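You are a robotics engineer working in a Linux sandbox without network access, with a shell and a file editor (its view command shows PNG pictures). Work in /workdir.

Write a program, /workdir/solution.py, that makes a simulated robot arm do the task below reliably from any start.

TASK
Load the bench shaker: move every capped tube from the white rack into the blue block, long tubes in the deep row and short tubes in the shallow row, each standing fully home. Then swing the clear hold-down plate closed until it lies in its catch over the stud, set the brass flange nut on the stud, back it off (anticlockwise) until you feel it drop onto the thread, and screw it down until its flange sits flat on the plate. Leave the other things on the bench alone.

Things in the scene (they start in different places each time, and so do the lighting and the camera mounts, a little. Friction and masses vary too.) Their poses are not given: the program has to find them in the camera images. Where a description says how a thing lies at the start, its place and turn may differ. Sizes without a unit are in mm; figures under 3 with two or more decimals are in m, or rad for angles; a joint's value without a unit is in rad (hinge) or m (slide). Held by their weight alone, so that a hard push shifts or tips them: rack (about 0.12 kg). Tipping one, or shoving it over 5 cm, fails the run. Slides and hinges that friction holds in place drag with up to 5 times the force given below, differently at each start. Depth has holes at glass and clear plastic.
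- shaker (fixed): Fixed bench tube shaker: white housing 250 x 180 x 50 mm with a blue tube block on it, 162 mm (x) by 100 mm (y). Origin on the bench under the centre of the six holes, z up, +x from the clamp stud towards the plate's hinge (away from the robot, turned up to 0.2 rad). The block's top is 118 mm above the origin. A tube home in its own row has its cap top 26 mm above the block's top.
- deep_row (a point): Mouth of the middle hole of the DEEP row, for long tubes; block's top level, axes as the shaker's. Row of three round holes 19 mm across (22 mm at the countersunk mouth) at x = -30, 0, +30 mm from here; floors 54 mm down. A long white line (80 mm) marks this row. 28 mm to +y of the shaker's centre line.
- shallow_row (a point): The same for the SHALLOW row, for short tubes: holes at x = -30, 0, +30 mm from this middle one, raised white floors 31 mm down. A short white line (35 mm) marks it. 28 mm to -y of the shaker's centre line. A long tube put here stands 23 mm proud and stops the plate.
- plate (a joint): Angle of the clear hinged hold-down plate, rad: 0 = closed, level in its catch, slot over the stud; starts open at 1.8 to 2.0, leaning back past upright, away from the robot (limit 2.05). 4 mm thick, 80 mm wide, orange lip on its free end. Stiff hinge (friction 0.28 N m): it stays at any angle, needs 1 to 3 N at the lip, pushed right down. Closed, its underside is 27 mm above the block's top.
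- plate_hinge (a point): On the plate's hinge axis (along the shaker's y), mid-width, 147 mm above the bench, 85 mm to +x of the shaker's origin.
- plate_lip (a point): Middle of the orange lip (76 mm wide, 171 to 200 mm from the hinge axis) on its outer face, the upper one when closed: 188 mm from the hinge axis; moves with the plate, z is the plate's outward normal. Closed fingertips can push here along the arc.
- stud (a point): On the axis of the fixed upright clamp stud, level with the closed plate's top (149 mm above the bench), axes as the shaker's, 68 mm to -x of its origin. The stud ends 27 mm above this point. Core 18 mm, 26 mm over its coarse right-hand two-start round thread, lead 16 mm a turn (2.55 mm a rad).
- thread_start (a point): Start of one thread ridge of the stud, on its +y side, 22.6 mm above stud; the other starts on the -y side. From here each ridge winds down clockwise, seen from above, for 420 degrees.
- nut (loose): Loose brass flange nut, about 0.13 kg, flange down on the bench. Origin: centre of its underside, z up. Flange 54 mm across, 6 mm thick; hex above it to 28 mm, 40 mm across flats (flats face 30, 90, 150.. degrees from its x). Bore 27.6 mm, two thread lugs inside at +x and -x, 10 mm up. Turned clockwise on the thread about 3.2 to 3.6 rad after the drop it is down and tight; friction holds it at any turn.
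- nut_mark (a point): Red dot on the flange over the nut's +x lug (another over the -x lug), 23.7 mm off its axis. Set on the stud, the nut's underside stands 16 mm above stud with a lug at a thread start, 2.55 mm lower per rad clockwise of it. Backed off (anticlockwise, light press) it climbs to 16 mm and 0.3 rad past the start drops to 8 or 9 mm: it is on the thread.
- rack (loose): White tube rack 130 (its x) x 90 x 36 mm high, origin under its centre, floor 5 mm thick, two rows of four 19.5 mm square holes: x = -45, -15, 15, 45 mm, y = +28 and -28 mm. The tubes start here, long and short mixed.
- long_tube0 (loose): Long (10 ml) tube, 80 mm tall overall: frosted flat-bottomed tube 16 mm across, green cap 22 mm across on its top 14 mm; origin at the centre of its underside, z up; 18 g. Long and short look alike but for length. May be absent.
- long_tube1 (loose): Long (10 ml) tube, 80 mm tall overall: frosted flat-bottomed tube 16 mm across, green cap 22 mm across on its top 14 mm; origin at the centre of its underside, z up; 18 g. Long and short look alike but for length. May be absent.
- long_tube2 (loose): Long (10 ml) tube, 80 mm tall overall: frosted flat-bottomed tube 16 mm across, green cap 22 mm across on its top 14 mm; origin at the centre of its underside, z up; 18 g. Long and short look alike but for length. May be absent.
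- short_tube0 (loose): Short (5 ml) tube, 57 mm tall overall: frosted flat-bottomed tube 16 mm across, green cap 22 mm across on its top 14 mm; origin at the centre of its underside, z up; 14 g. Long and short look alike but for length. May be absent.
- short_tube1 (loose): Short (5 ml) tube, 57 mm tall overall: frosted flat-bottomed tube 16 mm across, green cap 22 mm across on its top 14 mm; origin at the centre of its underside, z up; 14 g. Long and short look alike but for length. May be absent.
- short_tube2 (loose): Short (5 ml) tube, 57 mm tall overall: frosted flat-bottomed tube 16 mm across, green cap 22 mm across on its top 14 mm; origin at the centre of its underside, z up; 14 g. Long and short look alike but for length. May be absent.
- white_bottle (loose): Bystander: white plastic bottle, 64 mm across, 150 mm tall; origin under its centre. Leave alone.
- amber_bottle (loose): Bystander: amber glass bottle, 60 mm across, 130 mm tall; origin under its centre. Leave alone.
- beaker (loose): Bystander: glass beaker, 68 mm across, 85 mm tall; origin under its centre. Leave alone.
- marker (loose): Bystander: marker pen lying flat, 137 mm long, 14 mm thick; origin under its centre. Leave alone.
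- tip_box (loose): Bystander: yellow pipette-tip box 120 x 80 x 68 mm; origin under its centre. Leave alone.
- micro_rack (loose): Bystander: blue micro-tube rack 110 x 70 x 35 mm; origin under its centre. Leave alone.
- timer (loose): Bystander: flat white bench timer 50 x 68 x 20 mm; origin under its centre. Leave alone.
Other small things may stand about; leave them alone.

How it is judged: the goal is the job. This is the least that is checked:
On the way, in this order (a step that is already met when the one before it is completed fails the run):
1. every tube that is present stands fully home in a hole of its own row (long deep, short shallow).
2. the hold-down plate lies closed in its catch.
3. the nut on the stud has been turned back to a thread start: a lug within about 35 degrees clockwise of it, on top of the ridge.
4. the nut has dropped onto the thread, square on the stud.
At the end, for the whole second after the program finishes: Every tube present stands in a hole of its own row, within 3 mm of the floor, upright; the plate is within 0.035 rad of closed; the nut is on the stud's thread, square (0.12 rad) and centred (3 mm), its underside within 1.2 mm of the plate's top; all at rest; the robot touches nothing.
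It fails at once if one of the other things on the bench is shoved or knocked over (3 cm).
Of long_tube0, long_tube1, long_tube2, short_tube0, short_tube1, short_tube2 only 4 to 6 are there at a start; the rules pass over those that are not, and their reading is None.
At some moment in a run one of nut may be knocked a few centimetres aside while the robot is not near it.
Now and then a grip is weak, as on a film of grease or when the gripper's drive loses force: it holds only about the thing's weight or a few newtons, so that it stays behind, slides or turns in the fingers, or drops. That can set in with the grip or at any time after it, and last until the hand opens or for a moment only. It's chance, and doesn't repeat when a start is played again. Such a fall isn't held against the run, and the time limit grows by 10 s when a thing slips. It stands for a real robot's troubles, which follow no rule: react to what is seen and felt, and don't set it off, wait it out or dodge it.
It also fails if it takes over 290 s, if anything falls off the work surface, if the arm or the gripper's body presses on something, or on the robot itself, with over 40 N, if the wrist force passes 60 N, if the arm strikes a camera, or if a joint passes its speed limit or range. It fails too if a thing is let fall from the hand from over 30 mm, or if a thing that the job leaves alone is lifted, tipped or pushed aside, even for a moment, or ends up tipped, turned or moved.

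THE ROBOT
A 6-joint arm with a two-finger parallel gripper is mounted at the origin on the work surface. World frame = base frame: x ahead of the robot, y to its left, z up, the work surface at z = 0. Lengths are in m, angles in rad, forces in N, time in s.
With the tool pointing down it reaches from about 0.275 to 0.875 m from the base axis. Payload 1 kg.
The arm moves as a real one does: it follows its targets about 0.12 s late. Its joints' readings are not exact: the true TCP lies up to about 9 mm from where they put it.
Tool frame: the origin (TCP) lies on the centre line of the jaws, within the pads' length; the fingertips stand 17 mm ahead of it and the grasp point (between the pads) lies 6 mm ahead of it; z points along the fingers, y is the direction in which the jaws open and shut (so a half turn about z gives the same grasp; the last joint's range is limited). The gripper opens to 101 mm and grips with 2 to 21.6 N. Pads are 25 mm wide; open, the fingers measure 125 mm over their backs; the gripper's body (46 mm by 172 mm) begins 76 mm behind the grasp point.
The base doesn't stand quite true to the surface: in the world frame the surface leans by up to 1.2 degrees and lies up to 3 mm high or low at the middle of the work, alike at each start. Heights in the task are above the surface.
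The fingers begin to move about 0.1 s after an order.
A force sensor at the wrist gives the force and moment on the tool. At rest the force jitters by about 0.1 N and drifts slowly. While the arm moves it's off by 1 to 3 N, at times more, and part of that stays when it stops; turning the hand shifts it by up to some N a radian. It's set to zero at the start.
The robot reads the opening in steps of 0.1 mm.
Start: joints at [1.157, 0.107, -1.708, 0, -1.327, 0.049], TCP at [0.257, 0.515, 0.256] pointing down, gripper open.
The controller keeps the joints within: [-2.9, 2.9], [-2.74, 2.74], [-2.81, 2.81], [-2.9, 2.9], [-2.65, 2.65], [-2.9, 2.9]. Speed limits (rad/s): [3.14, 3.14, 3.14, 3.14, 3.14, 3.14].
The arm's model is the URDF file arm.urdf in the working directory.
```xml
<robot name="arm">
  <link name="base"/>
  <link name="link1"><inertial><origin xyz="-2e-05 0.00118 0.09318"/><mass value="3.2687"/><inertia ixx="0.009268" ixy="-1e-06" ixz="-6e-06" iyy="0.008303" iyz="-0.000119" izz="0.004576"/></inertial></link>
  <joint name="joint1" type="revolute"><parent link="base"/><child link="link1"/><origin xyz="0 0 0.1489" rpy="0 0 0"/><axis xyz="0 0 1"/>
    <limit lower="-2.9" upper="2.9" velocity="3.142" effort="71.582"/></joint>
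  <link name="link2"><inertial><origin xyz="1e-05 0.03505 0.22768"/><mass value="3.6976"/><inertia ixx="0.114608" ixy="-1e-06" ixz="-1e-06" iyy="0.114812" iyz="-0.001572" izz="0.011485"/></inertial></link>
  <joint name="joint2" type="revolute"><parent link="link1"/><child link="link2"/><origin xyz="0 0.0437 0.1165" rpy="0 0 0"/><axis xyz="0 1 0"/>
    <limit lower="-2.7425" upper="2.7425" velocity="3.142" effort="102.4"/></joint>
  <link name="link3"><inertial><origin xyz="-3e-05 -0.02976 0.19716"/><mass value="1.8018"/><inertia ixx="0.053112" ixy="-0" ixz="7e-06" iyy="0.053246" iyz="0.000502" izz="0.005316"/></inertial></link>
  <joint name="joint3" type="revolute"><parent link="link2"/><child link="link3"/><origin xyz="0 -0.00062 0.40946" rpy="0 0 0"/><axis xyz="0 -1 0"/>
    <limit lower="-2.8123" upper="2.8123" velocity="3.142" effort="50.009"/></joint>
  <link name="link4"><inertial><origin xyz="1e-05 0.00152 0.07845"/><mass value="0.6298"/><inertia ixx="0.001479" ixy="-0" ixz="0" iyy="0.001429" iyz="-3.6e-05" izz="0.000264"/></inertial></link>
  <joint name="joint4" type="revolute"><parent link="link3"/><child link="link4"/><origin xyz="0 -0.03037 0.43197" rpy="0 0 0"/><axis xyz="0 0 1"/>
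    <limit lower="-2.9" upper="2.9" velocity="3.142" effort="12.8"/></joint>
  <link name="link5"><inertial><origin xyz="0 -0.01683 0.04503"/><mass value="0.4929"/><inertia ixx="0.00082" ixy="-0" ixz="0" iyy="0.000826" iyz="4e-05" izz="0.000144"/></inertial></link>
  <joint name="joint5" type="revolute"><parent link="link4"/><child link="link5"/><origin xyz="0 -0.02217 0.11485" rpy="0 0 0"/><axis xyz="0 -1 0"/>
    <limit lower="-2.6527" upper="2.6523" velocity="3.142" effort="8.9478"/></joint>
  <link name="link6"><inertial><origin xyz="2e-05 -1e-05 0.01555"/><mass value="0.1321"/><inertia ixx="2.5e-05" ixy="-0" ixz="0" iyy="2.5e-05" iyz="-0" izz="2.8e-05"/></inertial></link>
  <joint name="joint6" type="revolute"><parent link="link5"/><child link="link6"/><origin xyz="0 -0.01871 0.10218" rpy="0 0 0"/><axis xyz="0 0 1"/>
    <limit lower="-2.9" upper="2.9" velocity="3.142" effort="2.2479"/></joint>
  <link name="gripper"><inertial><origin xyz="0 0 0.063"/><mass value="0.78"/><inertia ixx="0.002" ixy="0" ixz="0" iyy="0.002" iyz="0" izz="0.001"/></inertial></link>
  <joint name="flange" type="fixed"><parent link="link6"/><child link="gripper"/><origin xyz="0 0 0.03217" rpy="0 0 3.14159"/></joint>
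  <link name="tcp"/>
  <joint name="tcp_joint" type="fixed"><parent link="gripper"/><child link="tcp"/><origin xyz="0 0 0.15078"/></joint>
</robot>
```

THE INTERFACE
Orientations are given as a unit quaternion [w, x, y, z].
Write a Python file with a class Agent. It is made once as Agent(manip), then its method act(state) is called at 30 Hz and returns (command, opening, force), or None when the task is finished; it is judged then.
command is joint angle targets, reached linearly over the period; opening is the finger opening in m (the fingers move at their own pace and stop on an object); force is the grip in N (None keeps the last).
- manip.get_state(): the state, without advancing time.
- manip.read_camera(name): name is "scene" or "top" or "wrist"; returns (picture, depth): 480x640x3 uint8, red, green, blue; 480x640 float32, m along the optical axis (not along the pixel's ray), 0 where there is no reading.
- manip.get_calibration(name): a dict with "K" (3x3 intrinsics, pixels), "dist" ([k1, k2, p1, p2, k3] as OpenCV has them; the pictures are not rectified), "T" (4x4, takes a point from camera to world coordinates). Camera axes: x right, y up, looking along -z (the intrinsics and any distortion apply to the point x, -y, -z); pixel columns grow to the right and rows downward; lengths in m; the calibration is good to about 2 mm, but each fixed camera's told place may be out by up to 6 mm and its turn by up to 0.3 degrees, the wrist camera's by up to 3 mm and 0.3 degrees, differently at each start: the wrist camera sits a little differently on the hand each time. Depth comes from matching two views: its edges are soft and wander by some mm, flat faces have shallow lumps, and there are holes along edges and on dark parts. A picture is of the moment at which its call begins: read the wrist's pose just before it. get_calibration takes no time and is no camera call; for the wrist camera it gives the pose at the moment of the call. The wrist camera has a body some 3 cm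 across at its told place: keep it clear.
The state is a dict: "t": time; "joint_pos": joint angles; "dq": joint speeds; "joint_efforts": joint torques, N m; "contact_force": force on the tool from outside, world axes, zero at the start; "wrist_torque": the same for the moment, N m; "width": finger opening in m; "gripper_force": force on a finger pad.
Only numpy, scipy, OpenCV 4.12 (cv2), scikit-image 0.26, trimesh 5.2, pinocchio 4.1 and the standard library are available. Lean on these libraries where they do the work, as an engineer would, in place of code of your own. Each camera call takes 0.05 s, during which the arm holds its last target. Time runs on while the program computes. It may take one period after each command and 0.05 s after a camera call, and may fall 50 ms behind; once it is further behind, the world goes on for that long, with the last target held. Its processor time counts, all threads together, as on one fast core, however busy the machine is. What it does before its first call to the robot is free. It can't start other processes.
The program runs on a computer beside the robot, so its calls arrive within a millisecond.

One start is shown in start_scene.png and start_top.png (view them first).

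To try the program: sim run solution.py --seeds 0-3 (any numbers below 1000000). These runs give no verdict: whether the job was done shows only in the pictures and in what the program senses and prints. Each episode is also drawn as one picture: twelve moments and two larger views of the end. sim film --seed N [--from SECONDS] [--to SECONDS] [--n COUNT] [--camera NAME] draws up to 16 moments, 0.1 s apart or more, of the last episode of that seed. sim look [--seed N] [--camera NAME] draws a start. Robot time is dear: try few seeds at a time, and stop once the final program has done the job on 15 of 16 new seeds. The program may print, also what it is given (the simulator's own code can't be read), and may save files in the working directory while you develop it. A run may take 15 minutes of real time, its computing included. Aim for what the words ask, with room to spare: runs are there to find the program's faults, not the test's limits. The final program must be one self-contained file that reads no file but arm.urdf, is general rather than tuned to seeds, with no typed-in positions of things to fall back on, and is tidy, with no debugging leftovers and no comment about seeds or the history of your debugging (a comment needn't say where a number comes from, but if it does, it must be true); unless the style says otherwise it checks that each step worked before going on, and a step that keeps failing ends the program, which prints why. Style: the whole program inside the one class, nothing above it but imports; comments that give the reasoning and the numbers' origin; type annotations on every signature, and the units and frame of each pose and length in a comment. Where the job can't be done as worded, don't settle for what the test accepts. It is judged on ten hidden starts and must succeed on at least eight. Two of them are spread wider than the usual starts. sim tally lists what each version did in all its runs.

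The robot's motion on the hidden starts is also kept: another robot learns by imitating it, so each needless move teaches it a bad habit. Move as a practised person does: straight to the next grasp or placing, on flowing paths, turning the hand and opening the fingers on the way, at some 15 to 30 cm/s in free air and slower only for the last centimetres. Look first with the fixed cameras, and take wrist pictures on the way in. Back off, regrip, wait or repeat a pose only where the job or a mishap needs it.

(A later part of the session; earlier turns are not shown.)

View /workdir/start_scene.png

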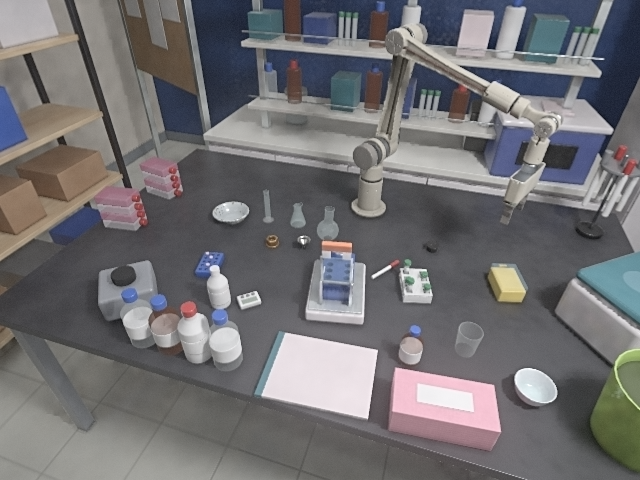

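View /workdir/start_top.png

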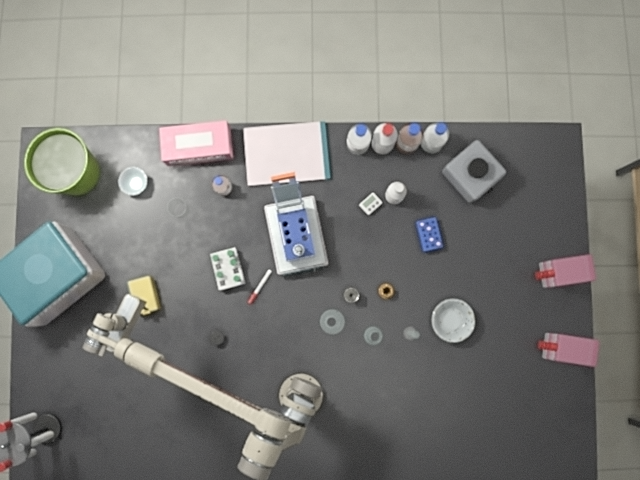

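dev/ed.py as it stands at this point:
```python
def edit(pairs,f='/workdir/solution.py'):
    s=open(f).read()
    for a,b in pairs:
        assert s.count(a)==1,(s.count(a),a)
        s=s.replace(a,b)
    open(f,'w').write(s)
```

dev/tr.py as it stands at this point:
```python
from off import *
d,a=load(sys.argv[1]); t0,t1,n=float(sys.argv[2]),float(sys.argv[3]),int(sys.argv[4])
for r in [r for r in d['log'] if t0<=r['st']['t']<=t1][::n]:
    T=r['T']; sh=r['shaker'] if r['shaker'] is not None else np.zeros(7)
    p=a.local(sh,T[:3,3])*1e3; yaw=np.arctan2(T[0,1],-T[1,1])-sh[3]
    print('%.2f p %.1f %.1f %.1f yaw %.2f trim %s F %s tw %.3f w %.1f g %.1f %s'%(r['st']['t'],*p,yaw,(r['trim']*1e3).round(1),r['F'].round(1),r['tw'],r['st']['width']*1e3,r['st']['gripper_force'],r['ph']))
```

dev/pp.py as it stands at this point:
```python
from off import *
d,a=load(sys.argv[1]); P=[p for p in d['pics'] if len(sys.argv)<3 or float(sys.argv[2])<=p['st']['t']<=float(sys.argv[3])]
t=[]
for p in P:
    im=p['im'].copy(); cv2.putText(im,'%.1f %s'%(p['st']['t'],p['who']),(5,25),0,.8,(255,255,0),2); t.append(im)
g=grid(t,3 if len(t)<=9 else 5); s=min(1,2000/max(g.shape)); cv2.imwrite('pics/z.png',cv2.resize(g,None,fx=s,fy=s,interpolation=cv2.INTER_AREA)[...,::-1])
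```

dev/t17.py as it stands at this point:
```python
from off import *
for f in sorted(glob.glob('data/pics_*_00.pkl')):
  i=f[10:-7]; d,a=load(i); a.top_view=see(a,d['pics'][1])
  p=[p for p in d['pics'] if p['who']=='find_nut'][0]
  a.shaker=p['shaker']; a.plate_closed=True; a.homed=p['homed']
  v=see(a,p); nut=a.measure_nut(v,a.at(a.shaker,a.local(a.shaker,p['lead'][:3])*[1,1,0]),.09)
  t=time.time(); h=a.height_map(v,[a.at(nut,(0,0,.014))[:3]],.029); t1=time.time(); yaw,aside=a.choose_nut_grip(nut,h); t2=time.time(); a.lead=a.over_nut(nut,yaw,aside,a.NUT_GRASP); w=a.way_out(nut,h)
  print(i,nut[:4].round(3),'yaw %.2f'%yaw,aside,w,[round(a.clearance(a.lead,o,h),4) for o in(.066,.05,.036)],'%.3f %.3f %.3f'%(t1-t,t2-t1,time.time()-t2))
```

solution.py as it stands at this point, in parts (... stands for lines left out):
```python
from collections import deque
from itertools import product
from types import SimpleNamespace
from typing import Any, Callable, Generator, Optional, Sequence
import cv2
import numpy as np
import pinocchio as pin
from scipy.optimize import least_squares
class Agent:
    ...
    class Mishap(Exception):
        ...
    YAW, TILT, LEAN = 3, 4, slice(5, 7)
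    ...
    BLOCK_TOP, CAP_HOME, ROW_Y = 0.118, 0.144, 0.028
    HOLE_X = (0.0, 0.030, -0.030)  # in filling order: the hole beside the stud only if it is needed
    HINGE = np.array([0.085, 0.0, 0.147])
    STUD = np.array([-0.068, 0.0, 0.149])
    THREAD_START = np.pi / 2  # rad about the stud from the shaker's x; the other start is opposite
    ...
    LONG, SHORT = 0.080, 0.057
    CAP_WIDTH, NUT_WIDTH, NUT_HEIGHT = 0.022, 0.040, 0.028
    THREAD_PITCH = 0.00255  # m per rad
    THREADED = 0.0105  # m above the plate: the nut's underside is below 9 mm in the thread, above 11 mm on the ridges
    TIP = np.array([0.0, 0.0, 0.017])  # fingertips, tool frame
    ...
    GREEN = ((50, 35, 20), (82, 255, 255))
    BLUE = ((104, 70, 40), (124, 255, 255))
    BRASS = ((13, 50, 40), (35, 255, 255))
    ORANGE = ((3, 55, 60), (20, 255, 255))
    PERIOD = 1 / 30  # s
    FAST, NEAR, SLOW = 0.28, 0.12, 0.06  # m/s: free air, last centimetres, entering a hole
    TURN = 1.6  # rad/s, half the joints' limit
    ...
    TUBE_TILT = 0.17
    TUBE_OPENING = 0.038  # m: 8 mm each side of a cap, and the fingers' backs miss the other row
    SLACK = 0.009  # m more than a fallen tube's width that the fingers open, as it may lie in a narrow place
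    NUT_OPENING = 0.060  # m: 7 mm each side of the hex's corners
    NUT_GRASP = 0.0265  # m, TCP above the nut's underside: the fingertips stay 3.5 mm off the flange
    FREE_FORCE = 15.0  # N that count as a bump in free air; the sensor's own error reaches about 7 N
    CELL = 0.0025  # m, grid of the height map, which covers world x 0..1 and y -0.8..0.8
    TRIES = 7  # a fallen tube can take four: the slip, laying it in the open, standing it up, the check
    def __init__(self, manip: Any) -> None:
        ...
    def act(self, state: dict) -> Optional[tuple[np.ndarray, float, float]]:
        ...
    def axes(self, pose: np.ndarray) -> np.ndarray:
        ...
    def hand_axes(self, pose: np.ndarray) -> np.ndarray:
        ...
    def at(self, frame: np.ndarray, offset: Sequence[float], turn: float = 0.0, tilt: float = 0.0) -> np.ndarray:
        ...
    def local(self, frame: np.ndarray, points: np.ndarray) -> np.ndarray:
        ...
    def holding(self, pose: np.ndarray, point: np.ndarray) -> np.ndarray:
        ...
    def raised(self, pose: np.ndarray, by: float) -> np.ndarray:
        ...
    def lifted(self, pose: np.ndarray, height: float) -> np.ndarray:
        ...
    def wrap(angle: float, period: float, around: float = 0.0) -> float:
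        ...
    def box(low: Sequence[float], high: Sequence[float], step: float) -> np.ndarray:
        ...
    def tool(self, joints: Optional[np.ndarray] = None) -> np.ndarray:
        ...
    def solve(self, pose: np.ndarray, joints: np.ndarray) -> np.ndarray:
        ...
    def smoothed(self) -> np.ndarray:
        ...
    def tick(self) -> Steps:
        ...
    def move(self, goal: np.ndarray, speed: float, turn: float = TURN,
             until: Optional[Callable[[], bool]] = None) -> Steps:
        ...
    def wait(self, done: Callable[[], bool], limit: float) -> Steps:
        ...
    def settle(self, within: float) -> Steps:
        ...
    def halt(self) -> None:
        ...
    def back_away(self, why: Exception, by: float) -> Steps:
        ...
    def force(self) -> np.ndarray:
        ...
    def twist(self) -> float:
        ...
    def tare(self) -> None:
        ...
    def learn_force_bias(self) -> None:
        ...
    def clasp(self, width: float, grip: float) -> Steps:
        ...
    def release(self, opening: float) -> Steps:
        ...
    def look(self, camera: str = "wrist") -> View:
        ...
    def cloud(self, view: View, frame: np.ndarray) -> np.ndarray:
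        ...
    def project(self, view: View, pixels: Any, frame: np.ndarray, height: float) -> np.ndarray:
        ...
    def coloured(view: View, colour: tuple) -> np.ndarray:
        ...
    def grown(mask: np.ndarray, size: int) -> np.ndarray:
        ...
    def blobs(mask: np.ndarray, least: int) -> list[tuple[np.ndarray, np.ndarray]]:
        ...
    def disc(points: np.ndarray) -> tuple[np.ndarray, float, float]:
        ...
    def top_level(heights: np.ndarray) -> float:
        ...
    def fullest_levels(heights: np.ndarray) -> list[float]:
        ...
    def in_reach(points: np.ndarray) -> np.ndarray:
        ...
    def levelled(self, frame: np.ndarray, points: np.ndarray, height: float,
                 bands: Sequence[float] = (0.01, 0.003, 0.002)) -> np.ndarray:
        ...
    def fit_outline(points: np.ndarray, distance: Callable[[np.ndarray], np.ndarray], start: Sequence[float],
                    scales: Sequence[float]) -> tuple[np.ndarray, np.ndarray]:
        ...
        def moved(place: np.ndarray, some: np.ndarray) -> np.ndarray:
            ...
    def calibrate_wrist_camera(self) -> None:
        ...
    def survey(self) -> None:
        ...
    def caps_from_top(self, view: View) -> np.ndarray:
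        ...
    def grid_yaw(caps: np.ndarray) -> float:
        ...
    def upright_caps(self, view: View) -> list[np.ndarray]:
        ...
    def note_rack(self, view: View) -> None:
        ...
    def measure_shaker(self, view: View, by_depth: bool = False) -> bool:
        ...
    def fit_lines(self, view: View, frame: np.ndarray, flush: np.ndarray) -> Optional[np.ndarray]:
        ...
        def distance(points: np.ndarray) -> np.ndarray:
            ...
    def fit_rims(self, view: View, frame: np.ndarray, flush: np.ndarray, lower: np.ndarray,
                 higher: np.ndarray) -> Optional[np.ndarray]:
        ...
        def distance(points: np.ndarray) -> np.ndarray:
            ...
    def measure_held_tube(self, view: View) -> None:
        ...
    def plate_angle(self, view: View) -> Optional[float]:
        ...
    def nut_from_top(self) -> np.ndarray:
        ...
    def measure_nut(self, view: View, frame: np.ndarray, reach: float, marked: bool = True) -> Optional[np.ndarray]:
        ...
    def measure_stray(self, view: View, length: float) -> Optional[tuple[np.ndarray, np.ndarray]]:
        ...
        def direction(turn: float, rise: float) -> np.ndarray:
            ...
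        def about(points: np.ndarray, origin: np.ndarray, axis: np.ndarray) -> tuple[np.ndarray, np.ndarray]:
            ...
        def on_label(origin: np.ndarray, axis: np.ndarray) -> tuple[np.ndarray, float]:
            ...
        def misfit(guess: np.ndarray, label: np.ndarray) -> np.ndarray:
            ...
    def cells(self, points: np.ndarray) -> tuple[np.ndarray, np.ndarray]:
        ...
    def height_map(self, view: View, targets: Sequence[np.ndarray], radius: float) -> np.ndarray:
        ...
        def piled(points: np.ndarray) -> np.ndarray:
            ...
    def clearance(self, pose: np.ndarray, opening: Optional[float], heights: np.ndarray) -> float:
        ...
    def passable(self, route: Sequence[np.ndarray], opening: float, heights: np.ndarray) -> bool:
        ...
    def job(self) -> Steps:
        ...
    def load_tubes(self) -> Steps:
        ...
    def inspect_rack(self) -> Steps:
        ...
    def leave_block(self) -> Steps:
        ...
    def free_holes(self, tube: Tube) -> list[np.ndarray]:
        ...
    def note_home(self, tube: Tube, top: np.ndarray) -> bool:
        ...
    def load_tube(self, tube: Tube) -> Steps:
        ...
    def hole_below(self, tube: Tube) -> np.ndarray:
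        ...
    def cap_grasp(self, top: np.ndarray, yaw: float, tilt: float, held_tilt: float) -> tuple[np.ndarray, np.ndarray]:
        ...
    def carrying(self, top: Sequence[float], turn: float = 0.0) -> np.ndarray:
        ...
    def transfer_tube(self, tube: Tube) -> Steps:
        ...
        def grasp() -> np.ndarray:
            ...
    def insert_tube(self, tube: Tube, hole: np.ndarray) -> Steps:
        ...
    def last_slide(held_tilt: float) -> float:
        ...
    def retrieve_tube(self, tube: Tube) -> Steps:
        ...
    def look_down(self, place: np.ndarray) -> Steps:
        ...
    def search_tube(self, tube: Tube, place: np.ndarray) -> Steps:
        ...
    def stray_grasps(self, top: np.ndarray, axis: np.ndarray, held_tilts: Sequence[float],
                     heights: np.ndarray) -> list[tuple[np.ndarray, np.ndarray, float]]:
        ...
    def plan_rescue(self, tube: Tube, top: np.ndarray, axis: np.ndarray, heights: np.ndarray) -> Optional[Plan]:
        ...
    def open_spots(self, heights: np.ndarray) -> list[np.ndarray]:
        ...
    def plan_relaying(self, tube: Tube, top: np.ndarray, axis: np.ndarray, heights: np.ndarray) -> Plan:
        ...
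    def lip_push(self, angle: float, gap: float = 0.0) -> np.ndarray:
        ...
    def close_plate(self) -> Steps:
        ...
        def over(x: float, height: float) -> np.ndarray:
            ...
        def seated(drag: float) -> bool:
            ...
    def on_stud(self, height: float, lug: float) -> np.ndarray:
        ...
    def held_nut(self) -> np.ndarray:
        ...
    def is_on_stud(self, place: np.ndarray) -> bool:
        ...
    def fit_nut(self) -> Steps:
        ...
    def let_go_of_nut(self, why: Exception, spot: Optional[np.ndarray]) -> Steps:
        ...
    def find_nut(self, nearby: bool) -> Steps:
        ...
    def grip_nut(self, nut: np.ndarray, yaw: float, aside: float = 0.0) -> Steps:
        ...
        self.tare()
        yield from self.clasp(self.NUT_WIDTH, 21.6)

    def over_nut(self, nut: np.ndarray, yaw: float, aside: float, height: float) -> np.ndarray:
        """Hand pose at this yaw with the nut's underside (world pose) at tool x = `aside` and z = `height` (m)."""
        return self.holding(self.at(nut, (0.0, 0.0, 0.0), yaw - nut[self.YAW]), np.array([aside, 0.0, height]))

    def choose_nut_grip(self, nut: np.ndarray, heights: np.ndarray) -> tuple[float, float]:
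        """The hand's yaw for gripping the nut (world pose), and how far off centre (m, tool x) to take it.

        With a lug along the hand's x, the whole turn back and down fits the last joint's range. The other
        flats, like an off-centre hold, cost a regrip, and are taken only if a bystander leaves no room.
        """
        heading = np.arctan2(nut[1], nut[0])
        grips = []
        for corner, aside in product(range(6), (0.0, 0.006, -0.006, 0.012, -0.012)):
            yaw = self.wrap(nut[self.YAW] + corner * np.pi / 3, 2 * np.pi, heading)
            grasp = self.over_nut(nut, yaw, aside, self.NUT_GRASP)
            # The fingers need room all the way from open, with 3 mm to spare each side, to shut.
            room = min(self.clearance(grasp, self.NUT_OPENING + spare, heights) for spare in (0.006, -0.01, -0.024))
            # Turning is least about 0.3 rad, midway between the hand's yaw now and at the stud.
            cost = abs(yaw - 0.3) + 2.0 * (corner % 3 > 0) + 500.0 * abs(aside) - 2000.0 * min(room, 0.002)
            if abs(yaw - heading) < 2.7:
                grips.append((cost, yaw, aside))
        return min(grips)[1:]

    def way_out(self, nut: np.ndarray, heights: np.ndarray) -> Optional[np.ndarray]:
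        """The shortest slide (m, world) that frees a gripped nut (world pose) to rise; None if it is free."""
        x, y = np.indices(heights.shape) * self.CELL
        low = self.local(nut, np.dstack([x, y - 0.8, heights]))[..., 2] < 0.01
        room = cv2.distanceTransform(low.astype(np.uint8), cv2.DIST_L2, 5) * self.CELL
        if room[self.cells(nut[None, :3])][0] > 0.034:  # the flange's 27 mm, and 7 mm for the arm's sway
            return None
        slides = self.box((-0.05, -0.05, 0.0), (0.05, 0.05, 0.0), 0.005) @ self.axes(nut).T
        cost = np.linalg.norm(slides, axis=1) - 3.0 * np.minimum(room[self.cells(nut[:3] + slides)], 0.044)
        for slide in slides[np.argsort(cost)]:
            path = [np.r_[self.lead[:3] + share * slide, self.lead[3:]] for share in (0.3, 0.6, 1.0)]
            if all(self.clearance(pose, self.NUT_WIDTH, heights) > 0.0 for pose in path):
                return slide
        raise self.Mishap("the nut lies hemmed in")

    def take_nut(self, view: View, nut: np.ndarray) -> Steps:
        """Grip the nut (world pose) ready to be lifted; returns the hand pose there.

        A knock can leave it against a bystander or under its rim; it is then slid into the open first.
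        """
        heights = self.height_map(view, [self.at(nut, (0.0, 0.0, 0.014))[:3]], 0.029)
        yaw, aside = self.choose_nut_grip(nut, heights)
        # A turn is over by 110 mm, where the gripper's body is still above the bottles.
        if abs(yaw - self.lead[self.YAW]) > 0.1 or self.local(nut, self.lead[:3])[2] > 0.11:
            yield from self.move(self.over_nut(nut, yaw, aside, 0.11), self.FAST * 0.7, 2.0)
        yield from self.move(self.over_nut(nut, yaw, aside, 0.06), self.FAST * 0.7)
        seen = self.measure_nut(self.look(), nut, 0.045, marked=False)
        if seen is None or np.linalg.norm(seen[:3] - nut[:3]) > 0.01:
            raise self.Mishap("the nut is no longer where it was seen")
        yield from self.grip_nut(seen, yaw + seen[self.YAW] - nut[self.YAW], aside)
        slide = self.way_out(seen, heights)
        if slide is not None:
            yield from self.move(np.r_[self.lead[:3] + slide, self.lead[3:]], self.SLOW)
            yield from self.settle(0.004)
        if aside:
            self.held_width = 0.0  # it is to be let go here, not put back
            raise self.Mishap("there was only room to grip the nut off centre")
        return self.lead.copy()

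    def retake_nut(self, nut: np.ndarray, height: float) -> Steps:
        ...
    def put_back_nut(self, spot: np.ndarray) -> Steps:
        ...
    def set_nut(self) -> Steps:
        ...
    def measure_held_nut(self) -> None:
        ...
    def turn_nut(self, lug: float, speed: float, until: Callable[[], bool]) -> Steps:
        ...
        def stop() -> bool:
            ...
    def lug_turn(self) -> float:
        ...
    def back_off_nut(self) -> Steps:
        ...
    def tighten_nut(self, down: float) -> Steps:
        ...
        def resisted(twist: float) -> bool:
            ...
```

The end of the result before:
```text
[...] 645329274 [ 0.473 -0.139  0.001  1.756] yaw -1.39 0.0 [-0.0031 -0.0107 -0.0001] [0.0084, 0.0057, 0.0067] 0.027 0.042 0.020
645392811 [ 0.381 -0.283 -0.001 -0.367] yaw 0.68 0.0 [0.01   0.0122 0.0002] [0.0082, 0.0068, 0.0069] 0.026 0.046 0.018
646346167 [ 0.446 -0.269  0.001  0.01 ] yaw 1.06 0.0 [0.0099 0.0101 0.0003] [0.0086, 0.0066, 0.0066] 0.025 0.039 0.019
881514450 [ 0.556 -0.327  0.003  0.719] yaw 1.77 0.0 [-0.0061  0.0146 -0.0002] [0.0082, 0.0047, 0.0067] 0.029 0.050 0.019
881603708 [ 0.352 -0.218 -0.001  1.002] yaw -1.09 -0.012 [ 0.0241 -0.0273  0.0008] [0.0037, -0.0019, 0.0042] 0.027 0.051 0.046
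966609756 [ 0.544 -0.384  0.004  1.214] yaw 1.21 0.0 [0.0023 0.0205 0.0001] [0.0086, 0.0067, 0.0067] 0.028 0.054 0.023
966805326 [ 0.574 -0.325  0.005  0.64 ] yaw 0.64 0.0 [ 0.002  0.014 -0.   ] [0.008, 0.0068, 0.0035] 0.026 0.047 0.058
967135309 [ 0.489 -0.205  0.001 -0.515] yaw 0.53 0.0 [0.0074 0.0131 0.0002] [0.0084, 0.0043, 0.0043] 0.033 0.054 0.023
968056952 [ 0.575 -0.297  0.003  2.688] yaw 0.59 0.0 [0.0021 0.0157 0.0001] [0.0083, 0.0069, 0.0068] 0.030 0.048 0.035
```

```bash
cd /workdir/dev; cat > e13.py <<'E'
from ed import edit
edit([
('''        heights = self.height_map(view, [self.at(nut, (0.0, 0.0, 0.014))[:3]], 0.029)
''','''        heights = self.heights_around_nut(view, nut)
'''),
('''    def choose_nut_grip(''','''    def heights_around_nut(self, view: View, nut: np.ndarray) -> np.ndarray:
        """Height map from a wrist picture, less the nut (world pose) and the soft depth edges around it."""
        cloud = self.cloud(view, nut)
        own = self.coloured(view, self.BRASS) & (np.hypot(cloud[..., 0], cloud[..., 1]) < 0.03)
        own = self.grown(own, 7) & (cloud[..., 2] < self.NUT_HEIGHT + 0.003)
        rest = SimpleNamespace(**{**vars(view), "valid": view.valid & ~own})
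        return self.height_map(rest, [self.at(nut, (0.0, 0.0, 0.012))[:3]], 0.029)

    def choose_nut_grip('''),
])
E
python3 e13.py; cd ..; sed -i 's/a.height_map(v,\[a.at(nut,(0,0,.014))\[:3\]\],.029)/a.heights_around_nut(v,nut)/' dev/t17.py; cat >> dev/t17.py <<'E'
  k,j=a.cells(nut[None,:3]); c=h[k[0]-30:k[0]+30,j[0]-30:j[0]+30][::-1,::-1]
  im=cv2.applyColorMap(np.clip((c-nut[2])*255/.04,0,255).astype(np.uint8),cv2.COLORMAP_JET); im[c==-1]=0
  im=cv2.resize(im,(300,300),interpolation=cv2.INTER_NEAREST); cv2.circle(im,(147,147),54,(255,255,255),1); T=globals().setdefault('T',[]); T.append(im)
cv2.imwrite('pics/z.png',grid(T,4))
E
python3 dev/t17.py
```

View /workdir/pics/z.png

```text
121831695 [ 0.445 -0.331 -0.     0.171] yaw 0.17 0.0 None [0.0084, 0.0087, 0.0091] 0.031 0.043 0.063
138061480 [ 0.373 -0.251 -0.001  1.81 ] yaw 1.81 0.0 None [0.0084, 0.0083, 0.0088] 0.034 0.052 0.060
645329274 [ 0.473 -0.139  0.001  1.756] yaw -1.39 0.0 [-0.0031 -0.0107 -0.0001] [0.0084, 0.0084, 0.0087] 0.042 0.042 0.019
645392811 [ 0.381 -0.283 -0.001 -0.367] yaw -0.37 0.0 None [0.0081, 0.0084, 0.0085] 0.033 0.041 0.016
646346167 [ 0.446 -0.269  0.001  0.01 ] yaw 0.01 0.0 None [0.0088, 0.0088, 0.0091] 0.035 0.045 0.018
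881514450 [ 0.556 -0.327  0.003  0.719] yaw -0.33 0.0 None [0.0083, 0.0084, 0.0084] 0.036 0.046 0.017
881603708 [ 0.352 -0.218 -0.001  1.002] yaw -1.09 -0.006 [ 0.0061 -0.0276  0.0003] [0.0082, 0.0083, 0.0088] 0.032 0.035 0.035
966609756 [ 0.544 -0.384  0.004  1.214] yaw 1.21 0.0 None [0.0086, 0.0086, 0.0087] 0.036 0.052 0.020
966805326 [ 0.574 -0.325  0.005  0.64 ] yaw 0.64 0.0 None [0.008, 0.008, 0.0084] 0.031 0.042 0.040
967135309 [ 0.489 -0.205  0.001 -0.515] yaw -0.51 0.0 None [0.0085, 0.0087, 0.0089] 0.036 0.054 0.055
968056952 [ 0.575 -0.297  0.003  2.688] yaw 0.59 0.0 None [0.0085, 0.0087, 0.0088] 0.032 0.042 0.017
```

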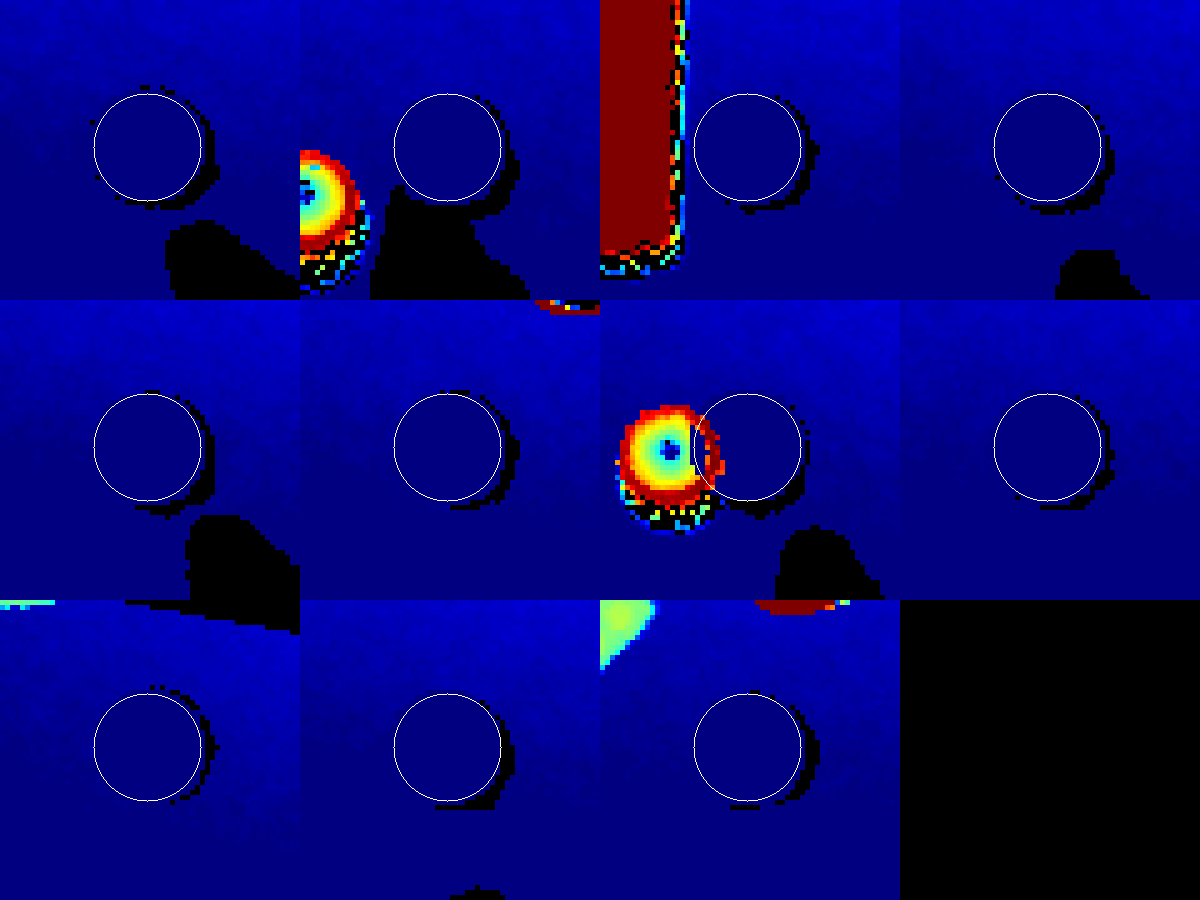

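```bash
cd /workdir/dev; cat > e14.py <<'E'
from ed import edit
s=open('/workdir/solution.py').read()
old=s[s.index('        grips = []\n        for corner, aside'):s.index('    def way_out(')]
new='''        heights = cv2.dilate(heights, np.ones((3, 3), np.uint8))  # 2.5 mm to spare all round
        grips = []
        for corner, aside in product(range(6), (0.0, 0.005, -0.005, 0.01, -0.01)):
            yaw = self.wrap(nut[self.YAW] + corner * np.pi / 3, 2 * np.pi, heading)
            if abs(yaw - heading) < 2.7:
                # Turning is least about 0.3 rad, midway between the hand's yaw now and at the stud.
                grips.append((abs(yaw - 0.3) + 2.0 * (corner % 3 > 0) + 1000.0 * abs(aside), yaw, aside))
        tight = []
        for _, yaw, aside in sorted(grips):
            grasp = self.over_nut(nut, yaw, aside, self.NUT_GRASP)
            room = min(self.clearance(grasp, opening, heights) for opening in (self.NUT_OPENING, 0.05, self.NUT_WIDTH))
            if room > 0.002:
                return yaw, aside
            tight.append((room, abs(aside), yaw, aside))
        return max(tight)[2:]  # the map errs on the large side, so the roomiest is still worth a try

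'''
edit([(old,new)])
E
python3 e14.py; cd ..; python3 dev/t17.py; awk 'length>120{print NR": "$0}' solution.py; python3 dev/mk.py; sim run dev/run.py --seeds 104,105,8 | grep -v drawn; sim tally | tail -2
```

```text
121831695 [ 0.445 -0.331 -0.     0.171] yaw 0.17 0.0 None [0.0084, 0.0087, 0.0091] 0.030 0.002 0.052
138061480 [ 0.373 -0.251 -0.001  1.81 ] yaw 1.81 0.0 None [0.0084, 0.0083, 0.0088] 0.025 0.002 0.042
645329274 [ 0.473 -0.139  0.001  1.756] yaw -1.39 0.0 [-0.0031 -0.0107 -0.0001] [0.0084, 0.0084, 0.0087] 0.026 0.004 0.017
645392811 [ 0.381 -0.283 -0.001 -0.367] yaw -0.37 0.0 None [0.0081, 0.0084, 0.0085] 0.022 0.002 0.014
646346167 [ 0.446 -0.269  0.001  0.01 ] yaw 0.01 0.0 None [0.0088, 0.0088, 0.0091] 0.030 0.002 0.013
881514450 [ 0.556 -0.327  0.003  0.719] yaw -0.33 0.0 None [0.0083, 0.0084, 0.0084] 0.032 0.004 0.015
881603708 [ 0.352 -0.218 -0.001  1.002] yaw -1.09 -0.01 [ 0.0061 -0.0276  0.0003] [0.0082, 0.0084, 0.0089] 0.021 0.026 0.033
966609756 [ 0.544 -0.384  0.004  1.214] yaw 1.21 0.0 None [0.0086, 0.0086, 0.0087] 0.031 0.002 0.014
966805326 [ 0.574 -0.325  0.005  0.64 ] yaw 0.64 0.0 None [0.008, 0.008, 0.0084] 0.023 0.002 0.033
967135309 [ 0.489 -0.205  0.001 -0.515] yaw -0.51 0.0 None [0.0085, 0.0087, 0.0089] 0.022 0.001 0.035
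968056952 [ 0.575 -0.297  0.003  2.688] yaw 0.59 0.0 None [0.0085, 0.0087, 0.0088] 0.021 0.002 0.015
seed 104: ran (62.45 s)
  peaks (forces smoothed over 0.04 s; joint_speed as a share of its limit): {'wrist_N': 9.71, 'joint_speed': 0.63}
  printed:
    ID 256425371
    At 47.8 s there was only room to grip the nut off centre; trying again.
    Done at 61.1 s: 6 tubes home, plate closed, nut down.
    END 61.1 6 max twist 0.12
seed 105: ran (41.42 s)
  peaks (forces smoothed over 0.04 s; joint_speed as a share of its limit): {'wrist_N': 9.81, 'joint_speed': 0.6}
  printed:
    ID 256190881
    Done at 40.1 s: 4 tubes home, plate closed, nut down.
    END 40.1 4 max twist 0.14
seed 8: ran (48.97 s)
  peaks (forces smoothed over 0.04 s; joint_speed as a share of its limit): {'wrist_N': 9.82, 'joint_speed': 0.64}
  printed:
    ID 258009246
    Done at 47.6 s: 5 tubes home, plate closed, nut down.
    END 47.6 5 max twist 0.11
3 run
version 13, dev/run.py: 3 runs, on seeds 8,104-105; peak wrist force 10 N, highest fall 0 mm, largest shift of a thing to be left alone 2 mm
The program as it stands hasn't run.
```

```bash
cd /workdir; sim film --seed 104 --from 45.5 --to 53 --n 16 --camera wrist; python3 dev/tr.py 256425371 44.5 61.2 9 | cut -c1-150
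```

View /workdir/pics/part_2_104.png

```text
picture: /workdir/pics/part_2_104.png
44.52 p -108.6 -8.8 218.1 yaw 0.00 trim [0. 0. 0.] F [1.  1.2 0.4] tw -0.001 w 22.9 g 0.0 fit_nut:1210/find_nut:1255/move:231
44.82 p -146.4 -72.9 219.7 yaw 0.00 trim [0. 0. 0.] F [-0.2  0.5 -0.3] tw -0.011 w 58.9 g 0.0 fit_nut:1210/find_nut:1255/move:231
45.17 p -189.3 -145.2 213.0 yaw -0.00 trim [0. 0. 0.] F [ 1.1  1.4 -0.2] tw -0.006 w 60.0 g 0.0 fit_nut:1215/take_nut:1331/move:231
45.47 p -200.3 -176.4 185.5 yaw -0.26 trim [0. 0. 0.] F [-0.6 -0.3  1.2] tw -0.006 w 60.0 g 0.0 fit_nut:1215/take_nut:1331/move:231
45.77 p -191.3 -180.6 128.1 yaw -0.77 trim [0. 0. 0.] F [-0.2  0.1 -1.3] tw -0.009 w 60.0 g 0.0 fit_nut:1215/take_nut:1332/move:231
46.12 p -186.7 -182.9 75.3 yaw -0.93 trim [0. 0. 0.] F [ 0.7 -0.8  0.7] tw 0.001 w 60.0 g 0.0 fit_nut:1215/take_nut:1336/grip_nut:1267/move:231
46.42 p -187.0 -183.1 42.1 yaw -0.91 trim [0. 0. 0.] F [-0.3  0.2  0.4] tw 0.006 w 60.0 g 0.0 fit_nut:1215/take_nut:1336/grip_nut:1268/settle:243/wait
46.72 p -187.9 -183.1 27.4 yaw -0.90 trim [0. 0. 0.] F [-0.   0.  -0.3] tw -0.007 w 55.1 g 0.0 fit_nut:1215/take_nut:1336/grip_nut:1270/clasp:289/wait
47.02 p -187.5 -183.4 27.5 yaw -0.90 trim [0. 0. 0.] F [-0.   0.2  0.7] tw -0.006 w 39.8 g 21.6 fit_nut:1215/take_nut:1339/move:231
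47.32 p -189.8 -193.3 27.5 yaw -0.90 trim [0. 0. 0.] F [0.  0.3 2.7] tw -0.009 w 39.8 g 21.6 fit_nut:1215/take_nut:1339/move:231
47.62 p -193.1 -209.9 27.5 yaw -0.90 trim [0. 0. 0.] F [0.1 0.4 4. ] tw -0.011 w 39.8 g 21.6 fit_nut:1208/let_go_of_nut:1236/release:299/wait:238
47.92 p -195.4 -212.7 25.9 yaw -0.90 trim [0. 0. 0.] F [-0.   0.1  0.1] tw -0.004 w 58.3 g 0.0 fit_nut:1208/let_go_of_nut:1237/back_away:259/move:231
48.22 p -195.5 -212.4 39.2 yaw -0.90 trim [0. 0. 0.] F [-0.2  0.2 -0.4] tw 0.001 w 60.0 g 0.0 fit_nut:1208/let_go_of_nut:1237/back_away:260/settle:243
48.52 p -193.3 -213.1 71.9 yaw -0.90 trim [0. 0. 0.] F [-0.  -0.1  0.4] tw -0.008 w 60.0 g 0.0 fit_nut:1208/let_go_of_nut:1237/back_away:260/settle:24
48.87 p -194.8 -212.5 75.6 yaw -0.85 trim [0. 0. 0.] F [ 0.6 -0.4 -0.4] tw -0.003 w 60.0 g 0.0 fit_nut:1215/take_nut:1331/move:231
49.17 p -196.0 -211.2 84.2 yaw -0.36 trim [0. 0. 0.] F [ 0.5 -0.5 -0.9] tw -0.003 w 60.0 g 0.0 fit_nut:1215/take_nut:1331/move:231
49.47 p -197.3 -208.8 94.6 yaw 0.24 trim [0. 0. 0.] F [ 1.1 -1.4 -0.7] tw -0.009 w 60.0 g 0.0 fit_nut:1215/take_nut:1331/move:231
49.77 p -199.1 -206.2 104.6 yaw 0.83 trim [0. 0. 0.] F [ 1.7 -0.3 -1. ] tw -0.012 w 60.0 g 0.0 fit_nut:1215/take_nut:1332/move:231
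50.12 p -199.0 -204.9 89.5 yaw 1.18 trim [0. 0. 0.] F [ 0.2  0.4 -0.3] tw -0.002 w 60.0 g 0.0 fit_nut:1215/take_nut:1336/grip_nut:1267/move:231
50.42 p -199.4 -204.6 49.8 yaw 1.19 trim [0. 0. 0.] F [ 1.1  0.4 -0. ] tw -0.011 w 60.0 g 0.0 fit_nut:1215/take_nut:1336/grip_nut:1268/settle:243/wait
50.72 p -200.7 -203.7 28.7 yaw 1.20 trim [0. 0. 0.] F [-0.1  0.  -0.6] tw 0.003 w 60.0 g 0.0 fit_nut:1215/take_nut:1336/grip_nut:1270/clasp:289/wait:2
51.02 p -200.1 -203.9 27.5 yaw 1.20 trim [0. 0. 0.] F [ 0.1 -0.1  0.2] tw -0.003 w 39.9 g 21.6 fit_nut:1216/set_nut:1378/move:231
51.32 p -203.5 -202.1 36.2 yaw 1.20 trim [0. 0. 0.] F [ 0.3  0.  -2.2] tw 0.006 w 39.9 g 21.6 fit_nut:1216/set_nut:1379/move:231
51.62 p -201.7 -202.2 106.2 yaw 1.20 trim [0. 0. 0.] F [-0.1 -0.  -1.5] tw -0.005 w 39.9 g 21.6 fit_nut:1216/set_nut:1383/move:231
51.92 p -183.1 -174.1 165.2 yaw 1.11 trim [0. 0. 0.] F [ 0.3 -0.3 -0.3] tw 0.008 w 39.9 g 21.6 fit_nut:1216/set_nut:1383/move:231
52.22 p -143.0 -111.7 202.1 yaw 0.94 trim [0. 0. 0.] F [ 0.1  0.  -2.3] tw -0.006 w 39.9 g 21.6 fit_nut:1216/set_nut:1384/move:231
52.52 p -104.4 -52.5 219.7 yaw 0.77 trim [0. 0. 0.] F [ 0.1  0.9 -0.3] tw 0.001 w 39.9 g 21.6 fit_nut:1216/set_nut:1386/move:231
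52.87 p -73.6 -5.2 219.2 yaw 0.64 trim [0. 0. 0.] F [-0.   0.1 -1.4] tw -0.001 w 39.9 g 21.6 fit_nut:1216/set_nut:1386/move:231
53.17 p -68.5 -0.3 206.9 yaw 0.62 trim [0. 0. 0.] F [-0.2 -0.2 -0.2] tw -0.001 w 39.9 g 21.6 fit_nut:1216/set_nut:1390/move:231
53.47 p -67.6 -0.2 200.6 yaw 0.62 trim [0. 0. 0.] F [-0.6 -0.3 -0.3] tw -0.005 w 39.9 g 21.6 fit_nut:1216/set_nut:1391/settle:243/wait:238
53.77 p -68.1 -0.1 192.1 yaw 0.62 trim [ 0.   0.  -0.9] F [-0.4 -0.1 -0.3] tw -0.007 w 39.9 g 21.6 fit_nut:1216/set_nut:1393/wait:238
54.07 p -67.5 -0.2 189.7 yaw 0.62 trim [ 0.   0.  -2.7] F [-0.4 -0.4  0.6] tw -0.001 w 39.9 g 21.6 fit_nut:1216/set_nut:1393/wait:238
54.37 p -67.4 -0.1 189.6 yaw 0.62 trim [ 0.   0.  -2.7] F [-0.4 -0.3  1.8] tw -0.014 w 39.9 g 21.6 fit_nut:1220/back_off_nut:1442/turn_nut:1427
54.67 p -67.2 -0.0 189.8 yaw 0.73 trim [ 0.   0.  -1.9] F [-0.5 -0.2  2.9] tw -0.019 w 39.9 g 21.6 fit_nut:1220/back_off_nut:1442/turn_nut:1427
54.97 p -67.3 0.0 190.3 yaw 0.97 trim [-0.  0. -1.] F [-0.6 -0.2  3.7] tw -0.025 w 39.9 g 21.6 fit_nut:1220/back_off_nut:1442/turn_nut:1427
55.27 p -67.4 -0.1 191.0 yaw 1.21 trim [-0.   0.  -0.5] F [-0.7 -0.4  3.5] tw -0.016 w 39.9 g 21.6 fit_nut:1220/back_off_nut:1442/turn_nut:1427
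55.57 p -67.2 -0.1 191.6 yaw 1.45 trim [-0.   0.   0.4] F [-0.2 -0.4  4. ] tw -0.019 w 39.9 g 21.6 fit_nut:1220/back_off_nut:1442/turn_nut:1427
55.87 p -67.1 0.5 191.5 yaw 1.69 trim [-0. -0. -0.] F [0.7 0.  3.4] tw 0.011 w 39.9 g 21.6 fit_nut:1220/back_off_nut:1443/turn_nut:1427
56.17 p -68.0 0.3 188.3 yaw 1.87 trim [-0.  -0.  -4.9] F [0.6 0.3 0.1] tw 0.020 w 39.9 g 21.6 fit_nut:1220/back_off_nut:1444/wait:238
56.47 p -68.1 0.4 184.9 yaw 1.91 trim [-0.  -0.  -6.3] F [-0.6  0.2  2. ] tw 0.010 w 39.9 g 21.6 fit_nut:1221/tighten_nut:1459/turn_nut:1427
56.77 p -68.0 0.3 184.3 yaw 1.63 trim [-0.  -0.  -7.7] F [-0.  -0.5  0.6] tw 0.001 w 39.9 g 21.6 fit_nut:1221/tighten_nut:1459/turn_nut:1427
57.07 p -68.0 0.3 183.3 yaw 1.25 trim [-0.  -0.  -8.1] F [0.1 0.3 1.5] tw -0.005 w 39.9 g 21.6 fit_nut:1221/tighten_nut:1459/turn_nut:1427
57.37 p -67.8 0.3 182.3 yaw 0.86 trim [-0.  -0.  -9.4] F [-0.5 -0.5  0.9] tw 0.008 w 39.9 g 21.6 fit_nut:1221/tighten_nut:1459/turn_nut:1427
57.67 p -67.9 0.3 181.4 yaw 0.47 trim [ -0.   -0.  -10.2] F [-0.3 -0.7  1.2] tw 0.000 w 39.9 g 21.6 fit_nut:1221/tighten_nut:1459/turn_nut:1427
57.97 p -67.9 0.3 180.4 yaw 0.08 trim [ -0.   -0.  -11.4] F [-0.9 -0.9  0.7] tw 0.007 w 39.9 g 21.6 fit_nut:1221/tighten_nut:1459/turn_nut:1427
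58.27 p -68.1 0.2 179.4 yaw -0.30 trim [ -0.   -0.  -12.6] F [-1.  -0.2  0.5] tw 0.005 w 39.9 g 21.6 fit_nut:1221/tighten_nut:1459/turn_nut:1427
58.57 p -68.2 0.1 178.3 yaw -0.69 trim [ -0.   -0.  -13.6] F [-0.5  0.1  0.6] tw 0.012 w 39.9 g 21.6 fit_nut:1221/tighten_nut:1459/turn_nut:1427
58.87 p -68.3 0.1 177.3 yaw -1.08 trim [ -0.   -0.  -14.7] F [-0.  -0.3  0.4] tw 0.010 w 39.9 g 21.6 fit_nut:1221/tighten_nut:1459/turn_nut:1427
59.17 p -68.3 0.2 176.3 yaw -1.47 trim [ -0.   -0.  -15.5] F [-0.9  0.4  1. ] tw 0.017 w 39.9 g 21.6 fit_nut:1221/tighten_nut:1459/turn_nut:1427
59.47 p -68.1 -0.1 176.3 yaw -1.86 trim [ -0.   -0.  -15.2] F [-1.1  0.5  1.5] tw 0.007 w 39.9 g 21.6 fit_nut:1221/tighten_nut:1461/turn_nut:1427
59.77 p -68.1 -0.3 176.3 yaw -2.12 trim [ -0.   -0.  -15.2] F [-0.6 -0.4  1.5] tw 0.034 w 39.9 g 21.6 fit_nut:1221/tighten_nut:1461/turn_nut:1427
60.07 p -68.9 -0.5 176.2 yaw -2.26 trim [ -0.   -0.  -15.1] F [-0.9 -0.6  1.8] tw 0.075 w 39.9 g 21.6 fit_nut:1221/tighten_nut:1461/turn_nut:1427
60.37 p -68.5 0.1 175.9 yaw -2.31 trim [0. 0. 0.] F [-0.5  0.8  0.5] tw 0.006 w 48.8 g 0.0 fit_nut:1221/tighten_nut:1464/move:231
60.67 p -70.8 -0.3 178.9 yaw -2.30 trim [0. 0. 0.] F [-0.3  0.1 -0.1] tw -0.004 w 60.0 g 0.0 fit_nut:1221/tighten_nut:1464/move:231
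60.97 p -68.6 -0.4 212.9 yaw -2.30 trim [0. 0. 0.] F [-0.4  0.6  1. ] tw -0.004 w 60.0 g 0.0 fit_nut:1221/tighten_nut:1465/settle:243/wait:238
```

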